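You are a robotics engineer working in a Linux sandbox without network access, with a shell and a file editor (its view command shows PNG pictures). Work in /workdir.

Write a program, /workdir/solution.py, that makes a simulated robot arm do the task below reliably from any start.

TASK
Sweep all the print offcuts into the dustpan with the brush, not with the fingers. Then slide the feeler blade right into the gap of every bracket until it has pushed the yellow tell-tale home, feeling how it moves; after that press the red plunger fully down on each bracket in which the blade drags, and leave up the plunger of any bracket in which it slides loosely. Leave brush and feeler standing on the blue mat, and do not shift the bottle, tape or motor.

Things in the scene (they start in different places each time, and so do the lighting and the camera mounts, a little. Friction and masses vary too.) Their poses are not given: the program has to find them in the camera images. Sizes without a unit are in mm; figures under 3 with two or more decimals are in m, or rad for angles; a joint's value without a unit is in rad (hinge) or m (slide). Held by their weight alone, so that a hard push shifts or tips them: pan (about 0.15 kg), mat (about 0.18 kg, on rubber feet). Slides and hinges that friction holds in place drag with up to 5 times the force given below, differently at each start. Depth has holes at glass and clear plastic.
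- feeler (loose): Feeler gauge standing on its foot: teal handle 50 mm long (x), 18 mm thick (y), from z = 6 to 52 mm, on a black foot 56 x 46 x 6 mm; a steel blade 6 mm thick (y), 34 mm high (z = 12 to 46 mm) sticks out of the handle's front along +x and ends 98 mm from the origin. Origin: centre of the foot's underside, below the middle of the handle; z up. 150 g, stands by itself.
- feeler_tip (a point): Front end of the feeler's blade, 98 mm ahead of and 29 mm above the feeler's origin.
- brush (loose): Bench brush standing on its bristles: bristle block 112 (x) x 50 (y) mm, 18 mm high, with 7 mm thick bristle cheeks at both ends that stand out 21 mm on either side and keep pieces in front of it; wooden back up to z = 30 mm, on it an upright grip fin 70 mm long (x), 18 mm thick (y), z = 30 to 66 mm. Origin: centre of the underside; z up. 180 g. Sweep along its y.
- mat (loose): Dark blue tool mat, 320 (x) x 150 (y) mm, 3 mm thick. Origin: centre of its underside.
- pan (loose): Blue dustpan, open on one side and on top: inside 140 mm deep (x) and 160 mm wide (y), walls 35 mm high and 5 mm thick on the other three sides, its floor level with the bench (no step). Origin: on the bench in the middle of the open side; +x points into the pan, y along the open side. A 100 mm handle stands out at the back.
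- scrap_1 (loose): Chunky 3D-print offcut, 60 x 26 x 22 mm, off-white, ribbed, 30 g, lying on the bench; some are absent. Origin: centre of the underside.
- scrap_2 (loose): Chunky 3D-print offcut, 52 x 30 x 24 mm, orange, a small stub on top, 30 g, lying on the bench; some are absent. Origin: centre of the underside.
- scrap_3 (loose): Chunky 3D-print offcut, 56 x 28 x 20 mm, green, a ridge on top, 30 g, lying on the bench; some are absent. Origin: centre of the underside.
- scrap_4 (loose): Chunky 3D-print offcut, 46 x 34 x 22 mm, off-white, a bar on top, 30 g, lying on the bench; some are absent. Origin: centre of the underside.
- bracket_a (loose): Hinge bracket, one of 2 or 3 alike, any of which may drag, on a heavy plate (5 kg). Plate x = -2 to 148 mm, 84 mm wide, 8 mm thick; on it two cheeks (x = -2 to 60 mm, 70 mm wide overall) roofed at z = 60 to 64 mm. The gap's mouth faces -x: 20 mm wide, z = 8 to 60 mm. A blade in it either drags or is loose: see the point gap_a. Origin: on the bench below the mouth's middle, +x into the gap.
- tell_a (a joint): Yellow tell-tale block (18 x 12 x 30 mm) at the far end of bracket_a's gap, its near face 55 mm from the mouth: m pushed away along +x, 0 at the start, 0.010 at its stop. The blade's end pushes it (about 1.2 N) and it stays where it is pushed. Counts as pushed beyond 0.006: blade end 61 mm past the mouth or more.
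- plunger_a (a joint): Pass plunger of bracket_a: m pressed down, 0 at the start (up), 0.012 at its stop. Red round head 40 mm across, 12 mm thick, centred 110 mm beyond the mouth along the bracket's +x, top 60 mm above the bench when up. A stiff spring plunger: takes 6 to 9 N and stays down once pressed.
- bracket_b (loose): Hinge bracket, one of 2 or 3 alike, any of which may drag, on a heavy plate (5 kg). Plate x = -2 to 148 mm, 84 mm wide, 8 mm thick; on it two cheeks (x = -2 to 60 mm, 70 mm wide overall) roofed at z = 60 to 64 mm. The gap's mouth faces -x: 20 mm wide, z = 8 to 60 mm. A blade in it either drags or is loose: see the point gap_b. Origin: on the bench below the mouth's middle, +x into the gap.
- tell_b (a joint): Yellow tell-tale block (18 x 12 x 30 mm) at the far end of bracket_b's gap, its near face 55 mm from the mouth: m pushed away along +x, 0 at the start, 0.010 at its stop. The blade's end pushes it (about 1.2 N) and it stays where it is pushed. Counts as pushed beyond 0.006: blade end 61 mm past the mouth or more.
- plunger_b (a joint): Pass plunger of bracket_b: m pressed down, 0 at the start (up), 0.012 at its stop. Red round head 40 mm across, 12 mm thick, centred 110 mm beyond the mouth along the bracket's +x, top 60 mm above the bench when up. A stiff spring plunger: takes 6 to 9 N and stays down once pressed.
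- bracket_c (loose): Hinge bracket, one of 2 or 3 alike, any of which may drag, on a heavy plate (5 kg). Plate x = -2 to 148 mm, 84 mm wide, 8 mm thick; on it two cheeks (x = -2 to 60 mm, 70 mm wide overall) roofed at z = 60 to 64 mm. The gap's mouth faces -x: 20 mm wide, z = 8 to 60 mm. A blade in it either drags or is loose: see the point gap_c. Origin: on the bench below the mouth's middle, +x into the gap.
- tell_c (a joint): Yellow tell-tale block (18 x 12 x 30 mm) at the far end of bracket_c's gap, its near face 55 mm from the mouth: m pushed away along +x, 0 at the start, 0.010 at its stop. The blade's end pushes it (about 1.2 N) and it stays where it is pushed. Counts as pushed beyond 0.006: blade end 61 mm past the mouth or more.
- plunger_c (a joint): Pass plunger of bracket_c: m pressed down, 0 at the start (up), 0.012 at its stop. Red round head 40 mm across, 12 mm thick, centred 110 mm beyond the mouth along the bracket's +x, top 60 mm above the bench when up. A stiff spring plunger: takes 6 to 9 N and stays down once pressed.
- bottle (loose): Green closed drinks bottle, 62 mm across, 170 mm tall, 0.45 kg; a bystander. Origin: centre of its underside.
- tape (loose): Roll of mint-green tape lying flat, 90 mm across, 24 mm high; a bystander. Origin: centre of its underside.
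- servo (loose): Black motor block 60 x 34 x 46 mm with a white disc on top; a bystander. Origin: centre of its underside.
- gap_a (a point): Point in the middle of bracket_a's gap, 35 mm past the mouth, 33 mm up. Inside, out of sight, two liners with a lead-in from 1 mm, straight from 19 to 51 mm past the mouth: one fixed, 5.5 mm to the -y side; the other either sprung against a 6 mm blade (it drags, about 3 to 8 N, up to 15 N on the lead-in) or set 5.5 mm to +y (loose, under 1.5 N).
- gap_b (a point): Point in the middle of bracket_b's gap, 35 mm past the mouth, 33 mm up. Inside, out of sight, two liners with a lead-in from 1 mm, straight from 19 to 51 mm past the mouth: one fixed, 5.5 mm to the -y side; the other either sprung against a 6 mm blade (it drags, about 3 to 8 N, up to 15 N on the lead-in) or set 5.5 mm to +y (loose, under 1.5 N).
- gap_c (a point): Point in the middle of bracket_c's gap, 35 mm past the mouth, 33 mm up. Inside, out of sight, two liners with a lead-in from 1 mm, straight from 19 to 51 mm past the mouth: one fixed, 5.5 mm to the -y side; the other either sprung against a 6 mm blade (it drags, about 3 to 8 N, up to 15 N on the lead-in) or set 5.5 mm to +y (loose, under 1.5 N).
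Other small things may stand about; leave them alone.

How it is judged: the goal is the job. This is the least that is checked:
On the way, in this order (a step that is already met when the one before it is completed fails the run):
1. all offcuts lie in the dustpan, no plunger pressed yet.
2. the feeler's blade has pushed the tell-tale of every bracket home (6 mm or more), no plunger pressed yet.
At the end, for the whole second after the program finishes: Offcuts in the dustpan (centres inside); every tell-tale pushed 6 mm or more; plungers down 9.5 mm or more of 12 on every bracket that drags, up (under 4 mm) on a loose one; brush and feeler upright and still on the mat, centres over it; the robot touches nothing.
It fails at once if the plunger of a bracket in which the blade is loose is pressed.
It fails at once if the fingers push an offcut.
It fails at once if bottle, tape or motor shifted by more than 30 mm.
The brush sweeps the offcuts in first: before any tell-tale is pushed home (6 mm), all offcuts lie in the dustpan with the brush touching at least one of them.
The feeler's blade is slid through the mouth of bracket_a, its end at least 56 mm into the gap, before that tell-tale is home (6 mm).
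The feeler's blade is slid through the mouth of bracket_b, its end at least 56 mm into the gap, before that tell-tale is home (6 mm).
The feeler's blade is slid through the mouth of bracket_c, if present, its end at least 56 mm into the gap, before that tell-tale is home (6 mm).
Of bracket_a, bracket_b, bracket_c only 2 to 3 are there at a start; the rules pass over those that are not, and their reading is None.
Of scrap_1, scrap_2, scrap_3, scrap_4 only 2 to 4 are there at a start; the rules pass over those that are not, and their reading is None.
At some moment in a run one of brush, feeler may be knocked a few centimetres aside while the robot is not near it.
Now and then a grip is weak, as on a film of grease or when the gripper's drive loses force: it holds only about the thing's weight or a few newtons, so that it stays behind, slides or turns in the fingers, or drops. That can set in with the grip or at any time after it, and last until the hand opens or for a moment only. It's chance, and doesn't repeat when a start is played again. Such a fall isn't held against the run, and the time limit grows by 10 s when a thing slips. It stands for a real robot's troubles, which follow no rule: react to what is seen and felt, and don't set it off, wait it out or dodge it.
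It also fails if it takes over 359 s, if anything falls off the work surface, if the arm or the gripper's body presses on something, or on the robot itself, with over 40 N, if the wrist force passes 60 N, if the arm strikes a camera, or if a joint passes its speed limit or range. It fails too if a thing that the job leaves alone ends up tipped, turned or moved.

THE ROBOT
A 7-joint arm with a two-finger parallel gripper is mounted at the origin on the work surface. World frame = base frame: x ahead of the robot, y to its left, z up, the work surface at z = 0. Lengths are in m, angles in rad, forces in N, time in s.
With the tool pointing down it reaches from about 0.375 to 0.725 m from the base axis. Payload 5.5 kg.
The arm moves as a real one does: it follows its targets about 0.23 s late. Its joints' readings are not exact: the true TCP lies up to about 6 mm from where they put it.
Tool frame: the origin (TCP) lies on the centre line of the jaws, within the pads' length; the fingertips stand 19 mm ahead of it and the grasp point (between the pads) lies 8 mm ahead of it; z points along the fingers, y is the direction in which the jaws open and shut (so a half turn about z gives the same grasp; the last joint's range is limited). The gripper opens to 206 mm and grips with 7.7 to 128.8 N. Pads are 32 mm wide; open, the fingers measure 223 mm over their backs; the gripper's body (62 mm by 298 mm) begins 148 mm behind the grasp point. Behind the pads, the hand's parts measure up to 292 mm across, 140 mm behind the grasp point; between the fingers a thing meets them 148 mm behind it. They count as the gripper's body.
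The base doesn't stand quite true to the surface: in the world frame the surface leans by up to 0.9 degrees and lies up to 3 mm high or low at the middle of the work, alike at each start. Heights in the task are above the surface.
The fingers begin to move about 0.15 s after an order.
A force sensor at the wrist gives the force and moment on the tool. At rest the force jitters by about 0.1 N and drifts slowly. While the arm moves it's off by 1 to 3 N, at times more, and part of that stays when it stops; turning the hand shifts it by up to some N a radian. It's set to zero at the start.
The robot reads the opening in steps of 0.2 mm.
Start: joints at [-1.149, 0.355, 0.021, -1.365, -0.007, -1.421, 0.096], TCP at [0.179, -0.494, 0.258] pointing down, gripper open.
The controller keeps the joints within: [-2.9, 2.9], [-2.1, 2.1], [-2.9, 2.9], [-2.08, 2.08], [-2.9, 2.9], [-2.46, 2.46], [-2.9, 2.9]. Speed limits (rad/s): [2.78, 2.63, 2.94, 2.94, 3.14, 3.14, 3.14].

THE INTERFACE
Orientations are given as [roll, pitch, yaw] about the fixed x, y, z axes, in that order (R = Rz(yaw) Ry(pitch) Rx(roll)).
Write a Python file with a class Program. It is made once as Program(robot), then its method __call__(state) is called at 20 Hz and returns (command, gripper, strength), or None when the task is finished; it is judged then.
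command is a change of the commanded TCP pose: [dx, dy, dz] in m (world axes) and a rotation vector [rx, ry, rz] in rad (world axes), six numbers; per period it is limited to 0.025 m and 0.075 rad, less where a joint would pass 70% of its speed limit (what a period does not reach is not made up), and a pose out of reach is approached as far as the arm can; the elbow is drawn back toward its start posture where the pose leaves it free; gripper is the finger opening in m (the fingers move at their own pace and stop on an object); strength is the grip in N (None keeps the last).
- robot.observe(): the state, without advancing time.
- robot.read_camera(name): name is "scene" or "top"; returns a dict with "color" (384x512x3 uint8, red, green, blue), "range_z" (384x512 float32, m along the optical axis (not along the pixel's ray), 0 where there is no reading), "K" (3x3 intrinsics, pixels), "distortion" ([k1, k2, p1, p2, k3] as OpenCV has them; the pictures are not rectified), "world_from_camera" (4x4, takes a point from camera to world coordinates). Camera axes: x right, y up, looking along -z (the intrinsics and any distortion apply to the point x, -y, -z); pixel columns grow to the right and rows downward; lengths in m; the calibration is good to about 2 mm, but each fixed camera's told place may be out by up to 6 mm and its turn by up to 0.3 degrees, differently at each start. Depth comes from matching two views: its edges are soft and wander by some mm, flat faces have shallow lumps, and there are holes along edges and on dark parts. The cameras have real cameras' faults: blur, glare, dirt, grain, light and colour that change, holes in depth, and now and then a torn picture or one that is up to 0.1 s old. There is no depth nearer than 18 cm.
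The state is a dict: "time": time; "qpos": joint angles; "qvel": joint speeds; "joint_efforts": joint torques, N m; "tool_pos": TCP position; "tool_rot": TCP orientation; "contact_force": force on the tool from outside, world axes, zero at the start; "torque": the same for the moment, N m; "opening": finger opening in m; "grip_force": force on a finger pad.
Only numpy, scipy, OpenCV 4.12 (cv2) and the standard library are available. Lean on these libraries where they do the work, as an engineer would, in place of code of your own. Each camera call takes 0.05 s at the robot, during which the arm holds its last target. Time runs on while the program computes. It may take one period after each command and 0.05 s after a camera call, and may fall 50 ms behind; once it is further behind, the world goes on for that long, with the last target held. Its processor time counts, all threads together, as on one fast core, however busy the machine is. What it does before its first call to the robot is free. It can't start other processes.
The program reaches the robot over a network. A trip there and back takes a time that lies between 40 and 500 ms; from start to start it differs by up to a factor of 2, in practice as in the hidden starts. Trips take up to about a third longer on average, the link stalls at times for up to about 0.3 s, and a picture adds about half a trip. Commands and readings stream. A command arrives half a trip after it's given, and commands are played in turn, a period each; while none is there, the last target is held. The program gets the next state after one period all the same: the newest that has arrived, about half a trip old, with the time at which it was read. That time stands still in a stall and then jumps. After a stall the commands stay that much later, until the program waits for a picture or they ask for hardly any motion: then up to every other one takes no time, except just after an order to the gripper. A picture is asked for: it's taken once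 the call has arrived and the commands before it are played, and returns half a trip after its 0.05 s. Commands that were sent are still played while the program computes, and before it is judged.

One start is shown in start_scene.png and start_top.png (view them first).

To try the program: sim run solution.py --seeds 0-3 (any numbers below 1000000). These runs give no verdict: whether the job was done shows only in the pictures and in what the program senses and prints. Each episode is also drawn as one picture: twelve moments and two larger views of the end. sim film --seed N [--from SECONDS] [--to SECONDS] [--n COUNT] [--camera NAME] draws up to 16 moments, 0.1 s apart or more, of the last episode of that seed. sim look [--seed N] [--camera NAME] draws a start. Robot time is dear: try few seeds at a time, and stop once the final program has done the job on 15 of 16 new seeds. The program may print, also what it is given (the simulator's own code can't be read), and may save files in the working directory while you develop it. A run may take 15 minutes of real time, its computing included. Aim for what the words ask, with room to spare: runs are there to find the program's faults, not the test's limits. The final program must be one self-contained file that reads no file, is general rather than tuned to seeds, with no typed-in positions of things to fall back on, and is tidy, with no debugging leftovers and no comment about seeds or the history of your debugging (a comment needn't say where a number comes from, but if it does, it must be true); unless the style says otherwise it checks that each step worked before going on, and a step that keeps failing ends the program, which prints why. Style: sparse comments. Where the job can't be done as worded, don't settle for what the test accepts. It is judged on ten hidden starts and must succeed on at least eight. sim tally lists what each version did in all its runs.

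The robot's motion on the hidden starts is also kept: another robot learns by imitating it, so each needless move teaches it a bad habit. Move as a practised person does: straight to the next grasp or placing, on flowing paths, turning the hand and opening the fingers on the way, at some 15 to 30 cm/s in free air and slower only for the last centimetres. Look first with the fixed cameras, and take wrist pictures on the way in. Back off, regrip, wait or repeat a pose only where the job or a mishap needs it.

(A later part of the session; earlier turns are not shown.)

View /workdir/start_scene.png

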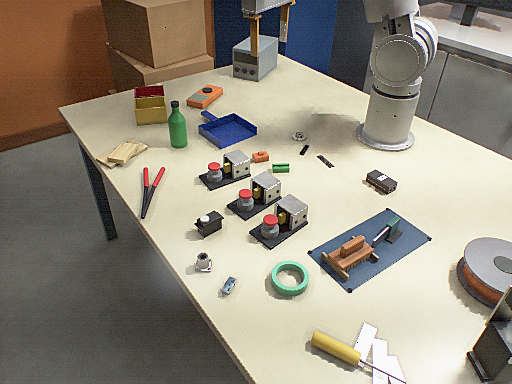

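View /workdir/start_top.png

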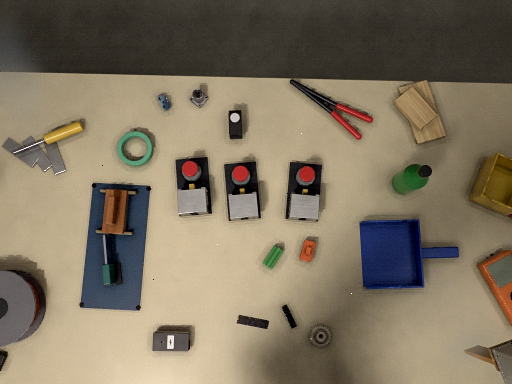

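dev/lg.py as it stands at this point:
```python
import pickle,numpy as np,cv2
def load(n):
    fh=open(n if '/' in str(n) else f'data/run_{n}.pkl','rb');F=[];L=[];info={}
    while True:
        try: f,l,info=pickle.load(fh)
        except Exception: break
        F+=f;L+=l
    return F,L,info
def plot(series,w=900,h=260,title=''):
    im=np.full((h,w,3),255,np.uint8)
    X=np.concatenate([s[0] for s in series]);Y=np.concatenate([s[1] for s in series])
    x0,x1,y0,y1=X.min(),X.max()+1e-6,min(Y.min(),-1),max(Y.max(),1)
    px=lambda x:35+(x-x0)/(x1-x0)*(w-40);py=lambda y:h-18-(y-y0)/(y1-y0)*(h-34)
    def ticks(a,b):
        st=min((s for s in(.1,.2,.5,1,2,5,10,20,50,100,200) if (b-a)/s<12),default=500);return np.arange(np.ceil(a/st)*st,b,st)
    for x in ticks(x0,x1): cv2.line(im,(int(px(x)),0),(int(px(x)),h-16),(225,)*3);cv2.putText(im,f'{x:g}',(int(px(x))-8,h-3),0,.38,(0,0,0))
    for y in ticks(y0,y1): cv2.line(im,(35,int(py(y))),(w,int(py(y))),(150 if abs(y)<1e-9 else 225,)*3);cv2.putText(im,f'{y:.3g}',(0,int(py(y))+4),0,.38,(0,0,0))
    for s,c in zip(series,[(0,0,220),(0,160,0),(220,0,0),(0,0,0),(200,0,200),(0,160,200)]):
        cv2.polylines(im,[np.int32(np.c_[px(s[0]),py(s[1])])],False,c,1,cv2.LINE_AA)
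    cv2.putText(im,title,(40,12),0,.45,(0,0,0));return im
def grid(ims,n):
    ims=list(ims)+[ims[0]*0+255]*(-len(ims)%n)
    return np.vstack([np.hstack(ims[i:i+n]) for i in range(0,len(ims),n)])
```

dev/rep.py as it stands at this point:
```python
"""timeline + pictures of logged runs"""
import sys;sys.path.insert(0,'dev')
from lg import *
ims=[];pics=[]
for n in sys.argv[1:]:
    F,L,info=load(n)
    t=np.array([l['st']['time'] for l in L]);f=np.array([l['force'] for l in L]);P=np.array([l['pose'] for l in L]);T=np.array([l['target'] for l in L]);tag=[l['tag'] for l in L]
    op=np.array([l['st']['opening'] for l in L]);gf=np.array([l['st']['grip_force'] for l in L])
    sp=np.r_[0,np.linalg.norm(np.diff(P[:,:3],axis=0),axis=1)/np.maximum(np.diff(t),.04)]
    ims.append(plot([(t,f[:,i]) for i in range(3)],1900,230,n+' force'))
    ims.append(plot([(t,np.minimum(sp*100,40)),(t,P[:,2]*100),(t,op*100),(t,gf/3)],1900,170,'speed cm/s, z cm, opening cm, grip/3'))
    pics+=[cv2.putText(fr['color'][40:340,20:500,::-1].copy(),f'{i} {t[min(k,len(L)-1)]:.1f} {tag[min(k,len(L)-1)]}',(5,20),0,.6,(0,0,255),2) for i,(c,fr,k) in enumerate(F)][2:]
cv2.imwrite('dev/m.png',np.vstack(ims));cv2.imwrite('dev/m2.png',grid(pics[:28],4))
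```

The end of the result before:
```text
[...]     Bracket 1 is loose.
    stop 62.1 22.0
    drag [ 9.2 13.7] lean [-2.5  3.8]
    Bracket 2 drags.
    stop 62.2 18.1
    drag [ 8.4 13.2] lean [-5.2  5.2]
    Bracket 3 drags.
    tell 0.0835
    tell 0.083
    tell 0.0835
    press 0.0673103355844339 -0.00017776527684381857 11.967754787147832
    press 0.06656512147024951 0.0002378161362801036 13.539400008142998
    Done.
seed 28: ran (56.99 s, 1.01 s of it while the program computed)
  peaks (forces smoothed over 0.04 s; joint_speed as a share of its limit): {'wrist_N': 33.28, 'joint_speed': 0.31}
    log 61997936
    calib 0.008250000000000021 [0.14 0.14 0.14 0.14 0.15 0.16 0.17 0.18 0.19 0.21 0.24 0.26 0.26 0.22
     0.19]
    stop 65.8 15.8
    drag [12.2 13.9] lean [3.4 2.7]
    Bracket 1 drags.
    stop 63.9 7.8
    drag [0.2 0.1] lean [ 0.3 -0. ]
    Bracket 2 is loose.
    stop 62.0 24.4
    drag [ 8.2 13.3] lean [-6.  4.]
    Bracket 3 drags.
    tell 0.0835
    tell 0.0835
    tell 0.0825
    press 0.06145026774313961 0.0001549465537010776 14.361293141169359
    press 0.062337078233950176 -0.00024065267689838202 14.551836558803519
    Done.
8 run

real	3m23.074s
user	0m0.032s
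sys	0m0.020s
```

```bash
cd /workdir; cat > dev/a4.py <<'E'
import sys;sys.path.insert(0,'dev')
from lg import *
exec(open('solution.py').read())
ims=[]
for n in sys.argv[1:]:
    F,L,info=load(n)
    t=np.array([l['st']['time'] for l in L]);f=np.array([l['force'] for l in L]);P=np.array([l['pose'] for l in L]);T=np.array([l['target'] for l in L]);tag=np.array([l['tag'] for l in L])
    m=np.flatnonzero((tag=='press')&(P[:,2]<.075));m=m[m<m[0]+90];k=np.arange(len(m))*.05
    ims.append(plot([(k,f[m,2]),(k,P[m,2]*1e3-40),(k,T[m,2]*1e3-40),(k,f[m,0]),(k,(P-T)[m,0]*1e3),(k,(t[m]-t[m[0]]-k)*10)],640,330,n+' Fz,z,target,Fx'))
    g=np.array(['gauge/' in x+'/' and 'gauge_all/gauge' in x for x in tag]);runs=np.split(np.flatnonzero(g),np.flatnonzero(np.diff(np.flatnonzero(g))>1)+1)
    for m,b in list(zip(runs,info['brackets']))[:2]:
        k=np.arange(len(m))*.05;q=f[m]@spin(b[3]);d=local(b,P[m]);e=local(b,T[m])
        ims.append(plot([(k,q[:,0]),(k,q[:,1]),(k,(d[:,0]*1e3+102)/4),(k,d[:,1]*3e3),(k,e[:,1]*3e3),(k,q[:,2])],640,330,'Fx Fy depth/4 y*3 aim*3 Fz'))
cv2.imwrite('dev/m.png',grid(ims,3))
E
python3 dev/a4.py 77899308 64932681 85237849 79416026 76603867
```

View /workdir/dev/m.png

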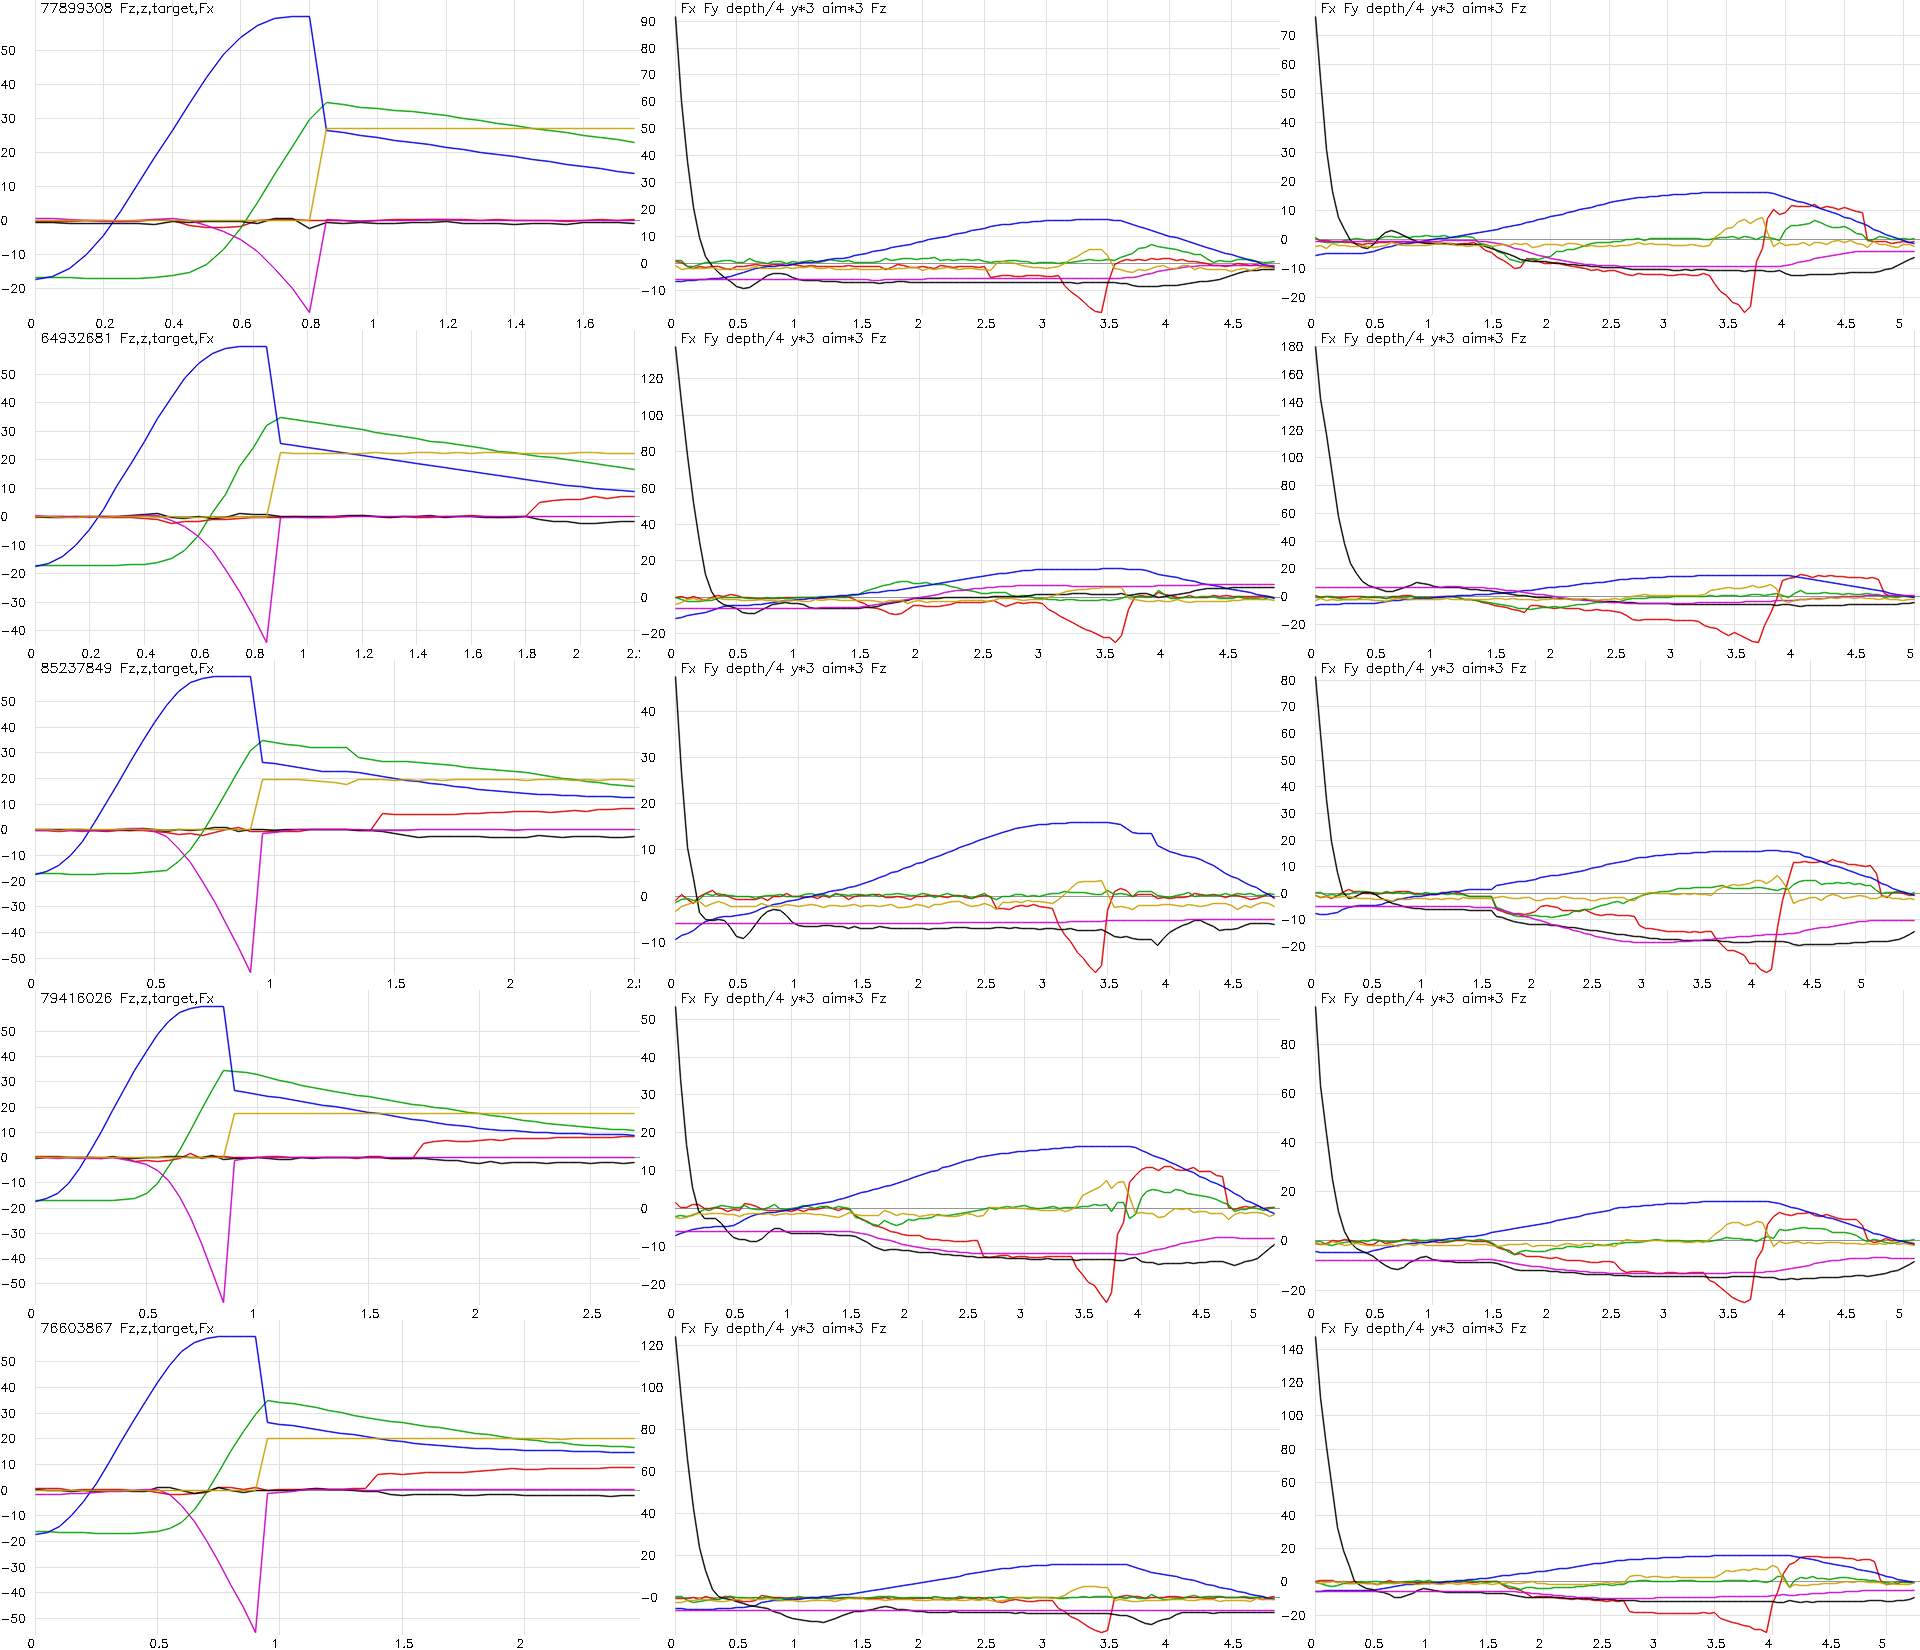

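```bash
cd /workdir; sed -i 's/\[:2\]:/[-2:]:/; s/m=m\[m<m\[0\]+90\]/m=m[m>m[-1]-70]/; s/k=np.arange(len(m))\*.05;q=/m=m[7:];k=np.arange(len(m))*.05;q=/' dev/a4.py; python3 dev/a4.py 79416026 77899308; cp dev/m.png dev/m3.png; python3 dev/rep.py 64932681 80036610; python3 -c "
import cv2,numpy as np
a=cv2.imread('dev/m3.png')[:,:1900];b=cv2.imread('dev/m.png');cv2.imwrite('dev/m.png',np.vstack([a,b]))"
```

View /workdir/dev/m.png

View /workdir/dev/m2.png

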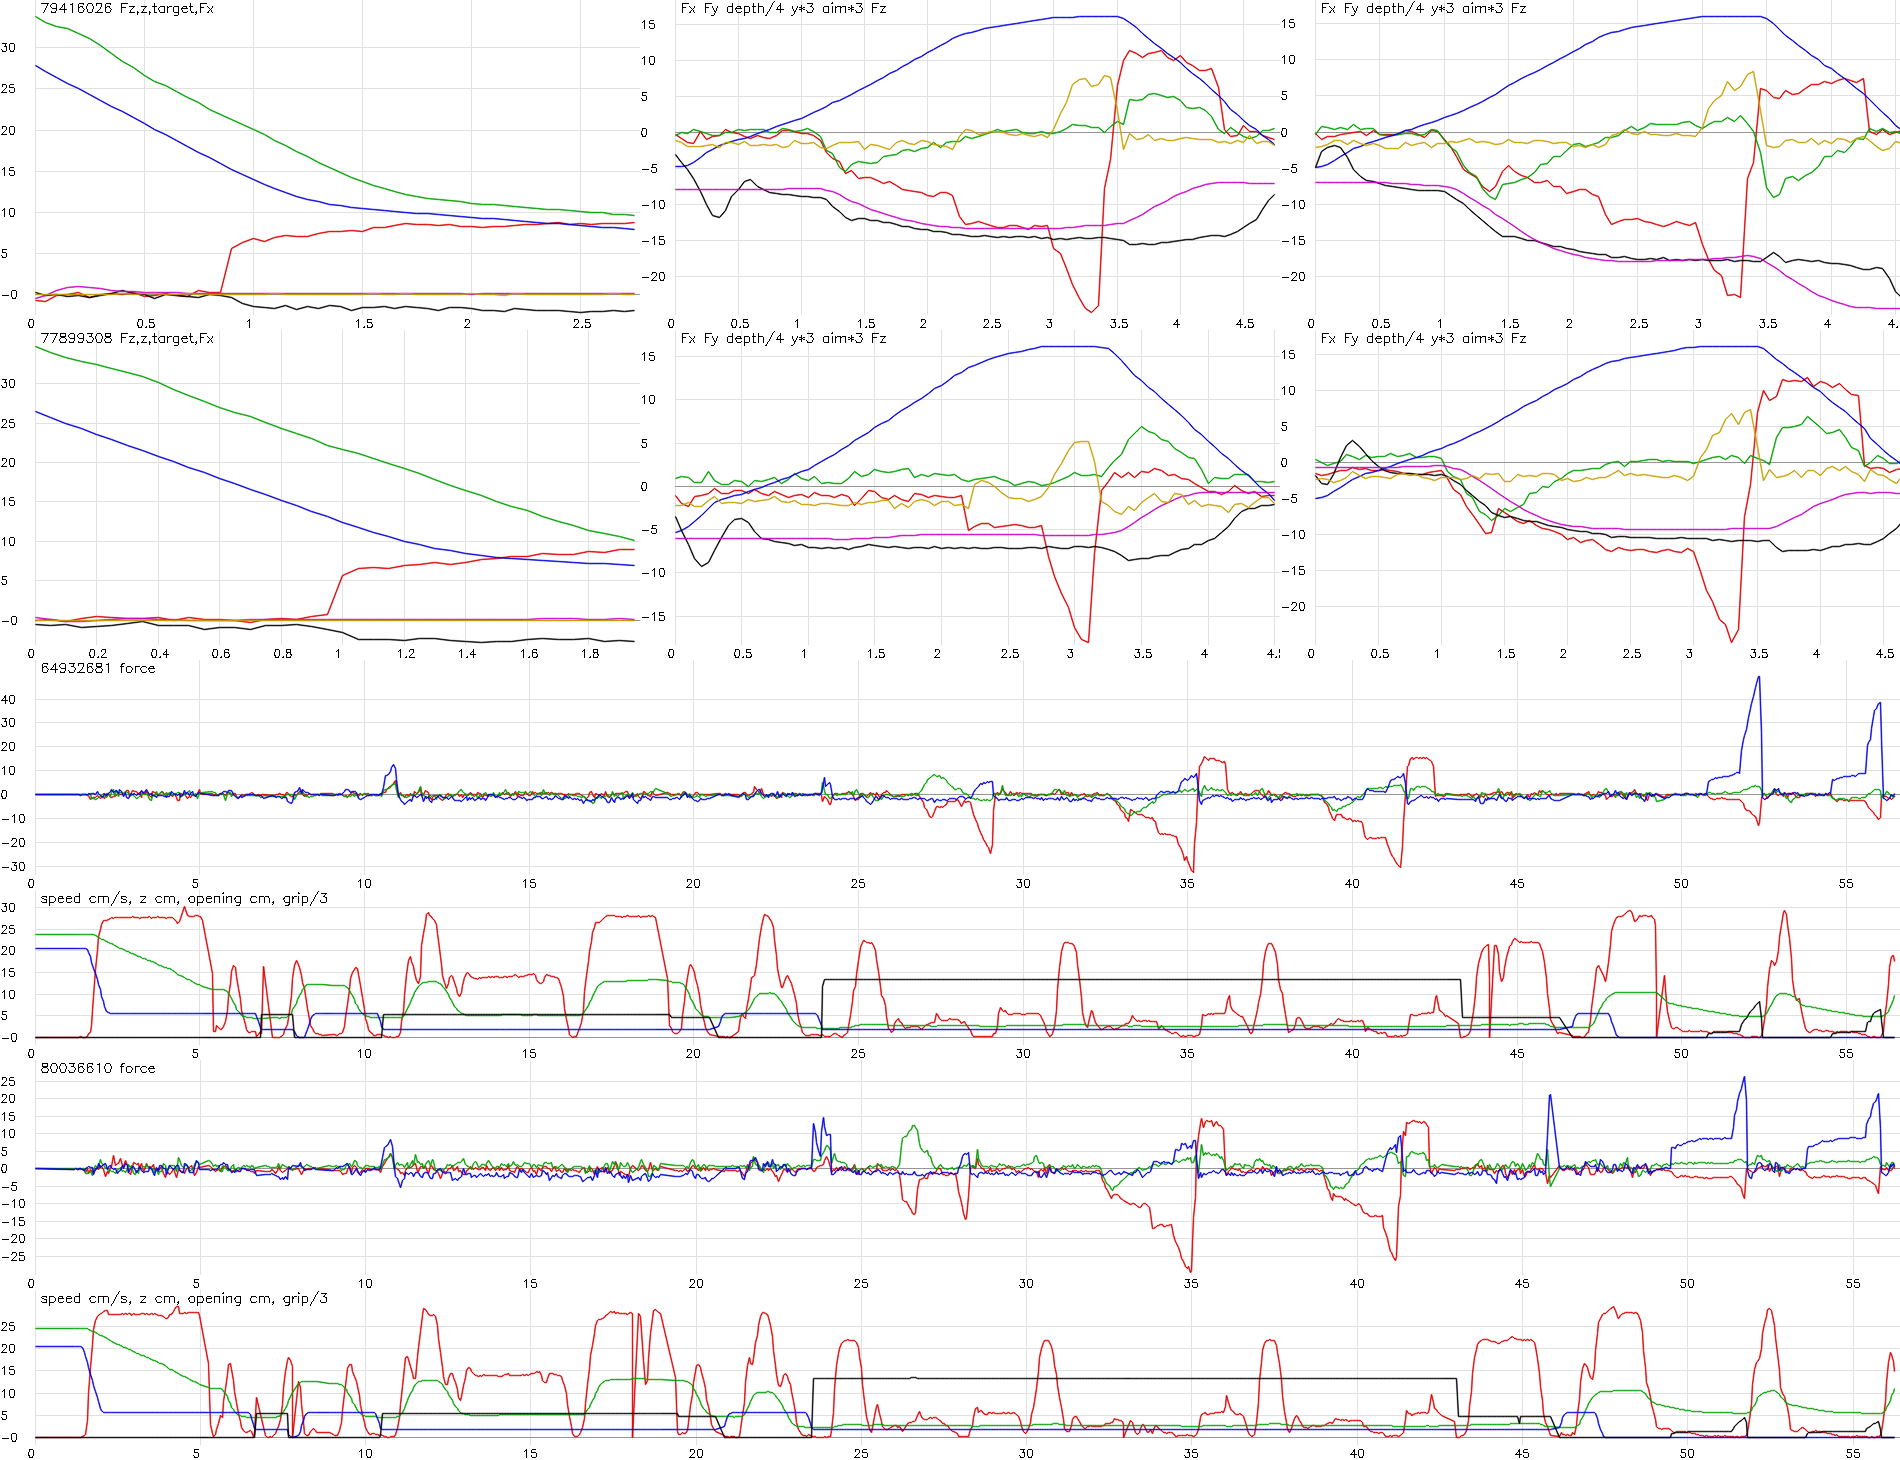

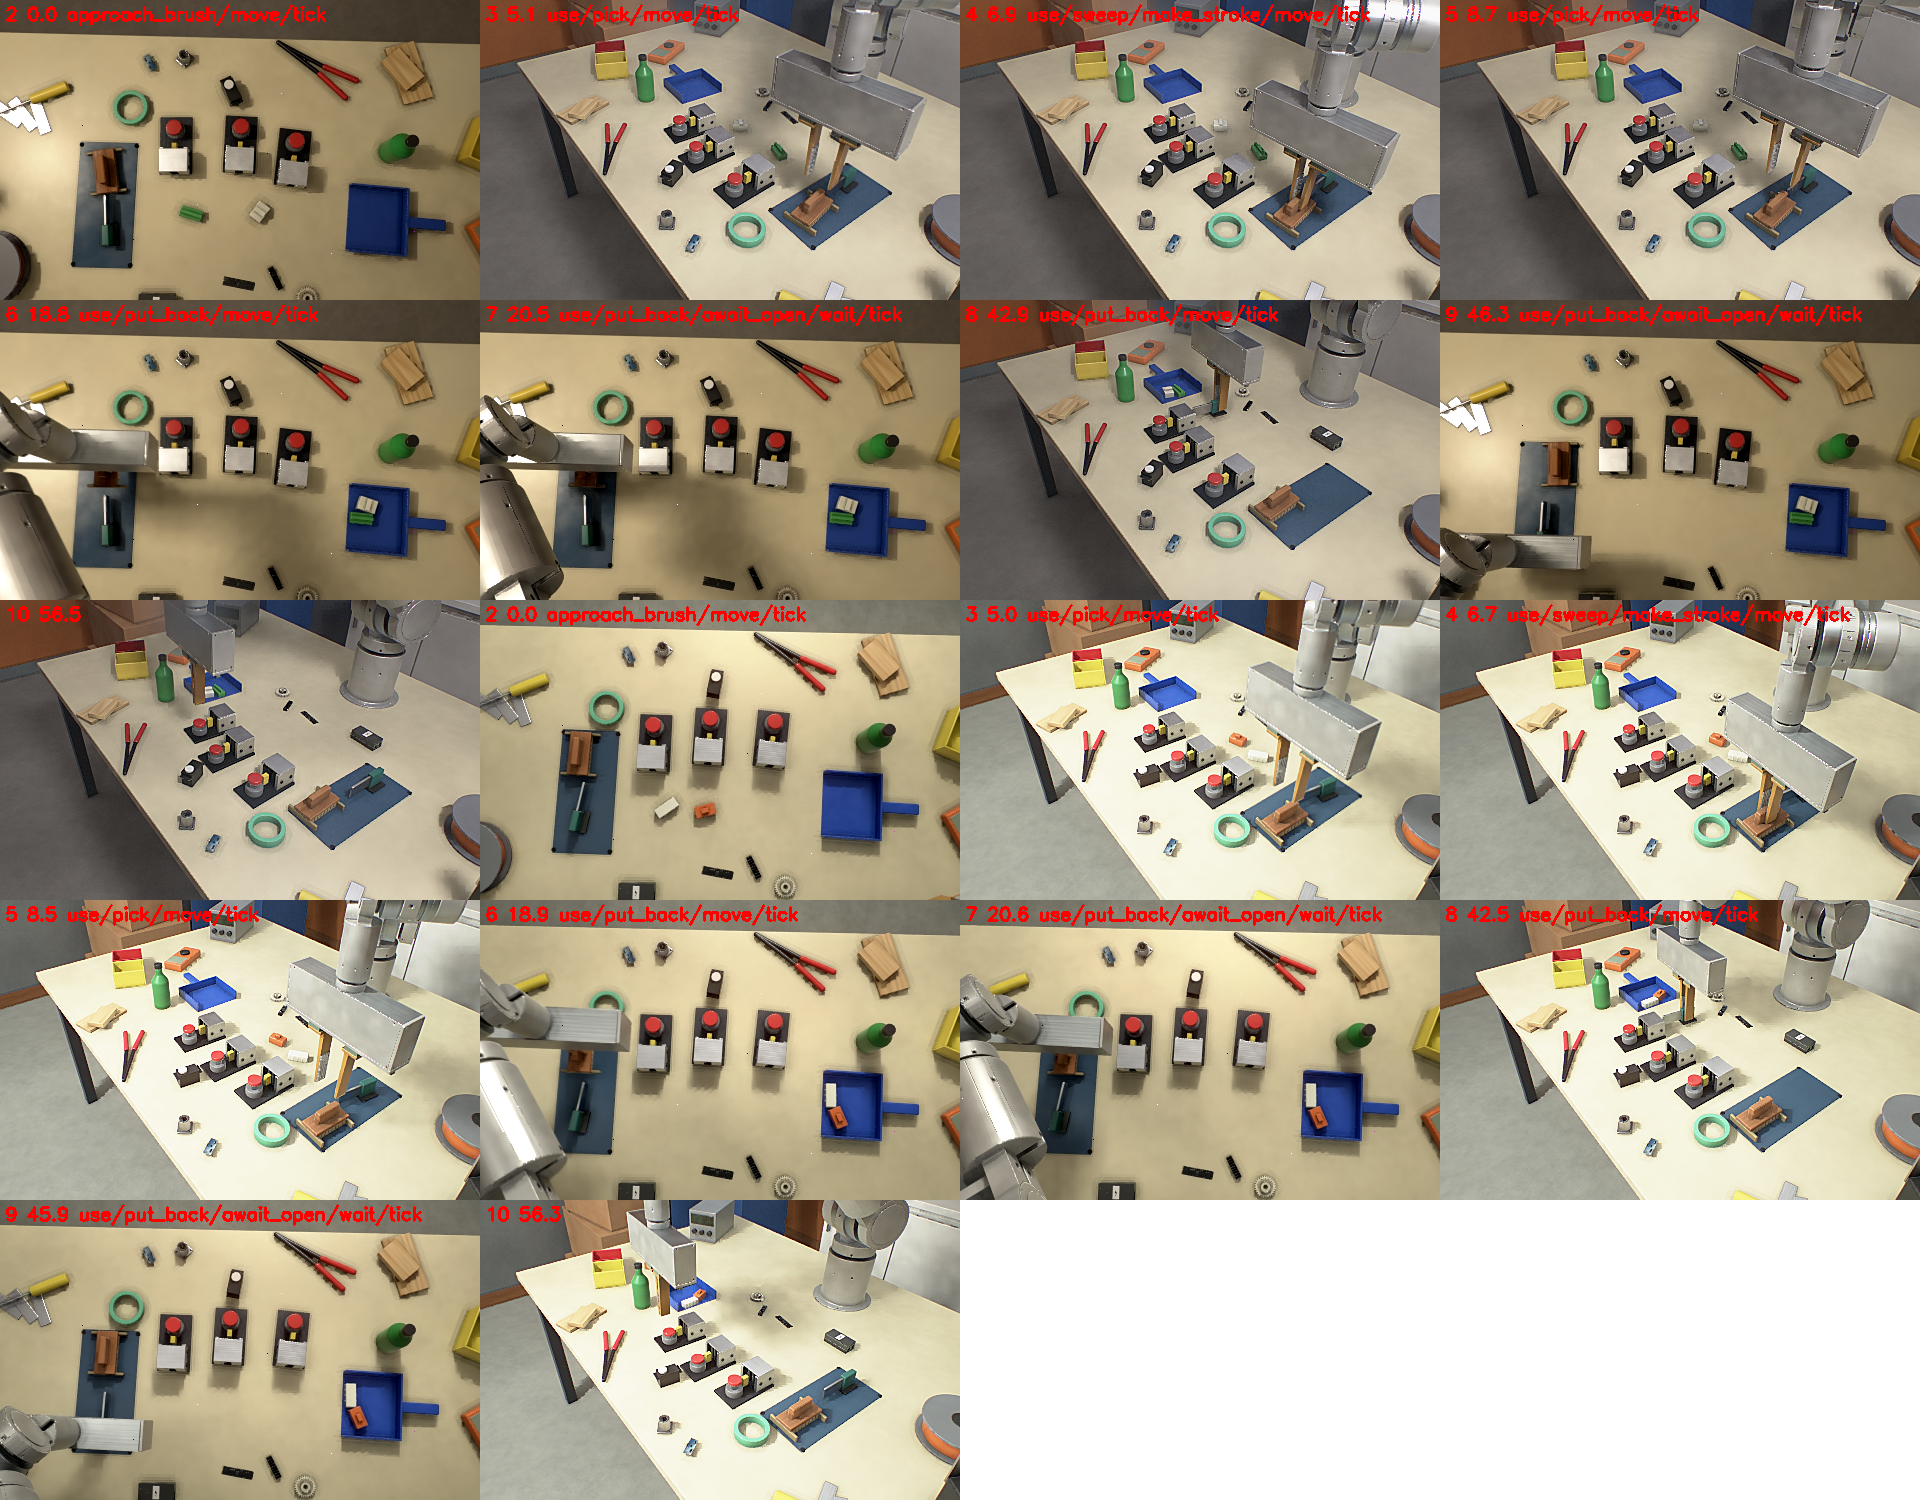

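```bash
cd /workdir; cat > dev/a5.py <<'E'
import sys,glob;sys.path.insert(0,'dev')
from lg import *
exec(open('solution.py').read())
np.set_printoptions(precision=1,suppress=True,linewidth=200)
import os
for n in sorted(glob.glob('data/run_*'),key=os.path.getmtime)[-int(sys.argv[1]):]:
    F,L,info=load(n)
    if 'brackets' not in info: continue
    f=np.array([l['force'] for l in L]);P=np.array([l['pose'] for l in L]);tag=np.array([l['tag'] for l in L])
    g=np.flatnonzero(['gauge_all/gauge' in x for x in tag])
    if not len(g): continue
    i=g[0]
    while tag[i]!='use/pick/wait/tick' : i-=1
    out=f'{n[9:-4]} grasp yaw {P[i,3]:5.2f} '
    for m in np.split(g,np.flatnonzero(np.diff(g)>1)+1):
        b=min(info['brackets'],key=lambda b:abs(local(b,P[m[len(m)//2]])[1]));d=local(b,P[m])*1e3+(102,0,0);q=f[m]@spin(b[3])
        k=d[:,0].argmax();ins=d[:k,0]>0
        out+=f'| y{b[1]:5.2f} yaw{b[3]:5.2f} in {d[:k][ins][0,1]:4.1f} deep {d[k,1]:4.1f} Fy {q[:k][ins,1].min():4.0f}{q[:k][ins,1].max():3.0f} stop {d[k,0]:.1f}'
    print(out)
E
python3 dev/a5.py 20
```

```text
82976450 grasp yaw  0.01 | y 0.13 yaw 0.01 in -2.4 deep -2.9 Fy   -1  4 stop 66.7| y 0.01 yaw-0.06 in -1.4 deep -4.2 Fy   -7  1 stop 66.3| y-0.13 yaw 0.14 in -3.3 deep -2.2 Fy   -2  1 stop 64.6
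85427996 grasp yaw  0.03 | y 0.16 yaw 0.10 in -2.5 deep -2.1 Fy    1  6 stop 64.2| y 0.16 yaw 0.10 in -0.0 deep -0.1 Fy    1  2 stop 64.3| y 0.02 yaw-0.03 in  0.5 deep -1.3 Fy   -2  2 stop 63.4| y-0.12 yaw 0.05 in  0.7 deep -0.1 Fy    0  2 stop 63.0
77899308 grasp yaw  0.01 | y-0.01 yaw 0.03 in -2.1 deep -2.3 Fy    0  2 stop 64.9| y-0.15 yaw-0.13 in -0.5 deep -3.6 Fy   -8  1 stop 65.0
84706554 grasp yaw  0.16 | y-0.00 yaw 0.14 in -2.1 deep -4.3 Fy   -6  1 stop 65.2| y-0.15 yaw-0.14 in -1.9 deep -2.2 Fy   -1  1 stop 65.7
79416026 grasp yaw  0.08 | y 0.16 yaw-0.05 in -2.2 deep -4.5 Fy   -5  1 stop 65.9| y 0.00 yaw 0.06 in -2.6 deep -4.9 Fy   -5  1 stop 64.6| y-0.14 yaw 0.05 in -2.6 deep -5.9 Fy   -9  2 stop 64.1
64932681 grasp yaw  0.11 | y 0.16 yaw 0.04 in -2.1 deep  0.6 Fy   -2  9 stop 62.3| y-0.00 yaw-0.03 in  2.1 deep -1.9 Fy   -9  2 stop 61.9| y-0.13 yaw-0.10 in  0.3 deep -3.0 Fy   -8  1 stop 62.2
85237849 grasp yaw  0.13 | y 0.13 yaw-0.07 in -2.2 deep -2.5 Fy   -1  1 stop 63.7| y 0.01 yaw 0.13 in -2.0 deep -6.0 Fy   -9  3 stop 63.6| y-0.12 yaw-0.03 in -3.6 deep -6.0 Fy   -6  2 stop 63.9
76603867 grasp yaw  0.04 | y 0.14 yaw 0.13 in -3.8 deep -2.5 Fy   -1  1 stop 63.9| y 0.01 yaw-0.01 in -2.1 deep -3.9 Fy   -5  1 stop 64.4| y-0.12 yaw 0.01 in -2.0 deep -2.2 Fy   -1  1 stop 62.9
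80036610 grasp yaw -0.16 | y 0.16 yaw-0.01 in -3.0 deep  0.6 Fy   -0 12 stop 63.6| y 0.02 yaw-0.04 in  0.9 deep -2.3 Fy   -7  2 stop 63.7| y-0.14 yaw-0.09 in  0.1 deep -2.7 Fy   -7  3 stop 63.2
61997936 grasp yaw -0.05 | y 0.16 yaw-0.04 in -2.6 deep -1.9 Fy   -3  5 stop 66.4| y 0.00 yaw 0.10 in -0.0 deep -0.3 Fy   -1  1 stop 64.4| y-0.13 yaw-0.14 in  0.0 deep -3.9 Fy   -9  2 stop 63.1
```

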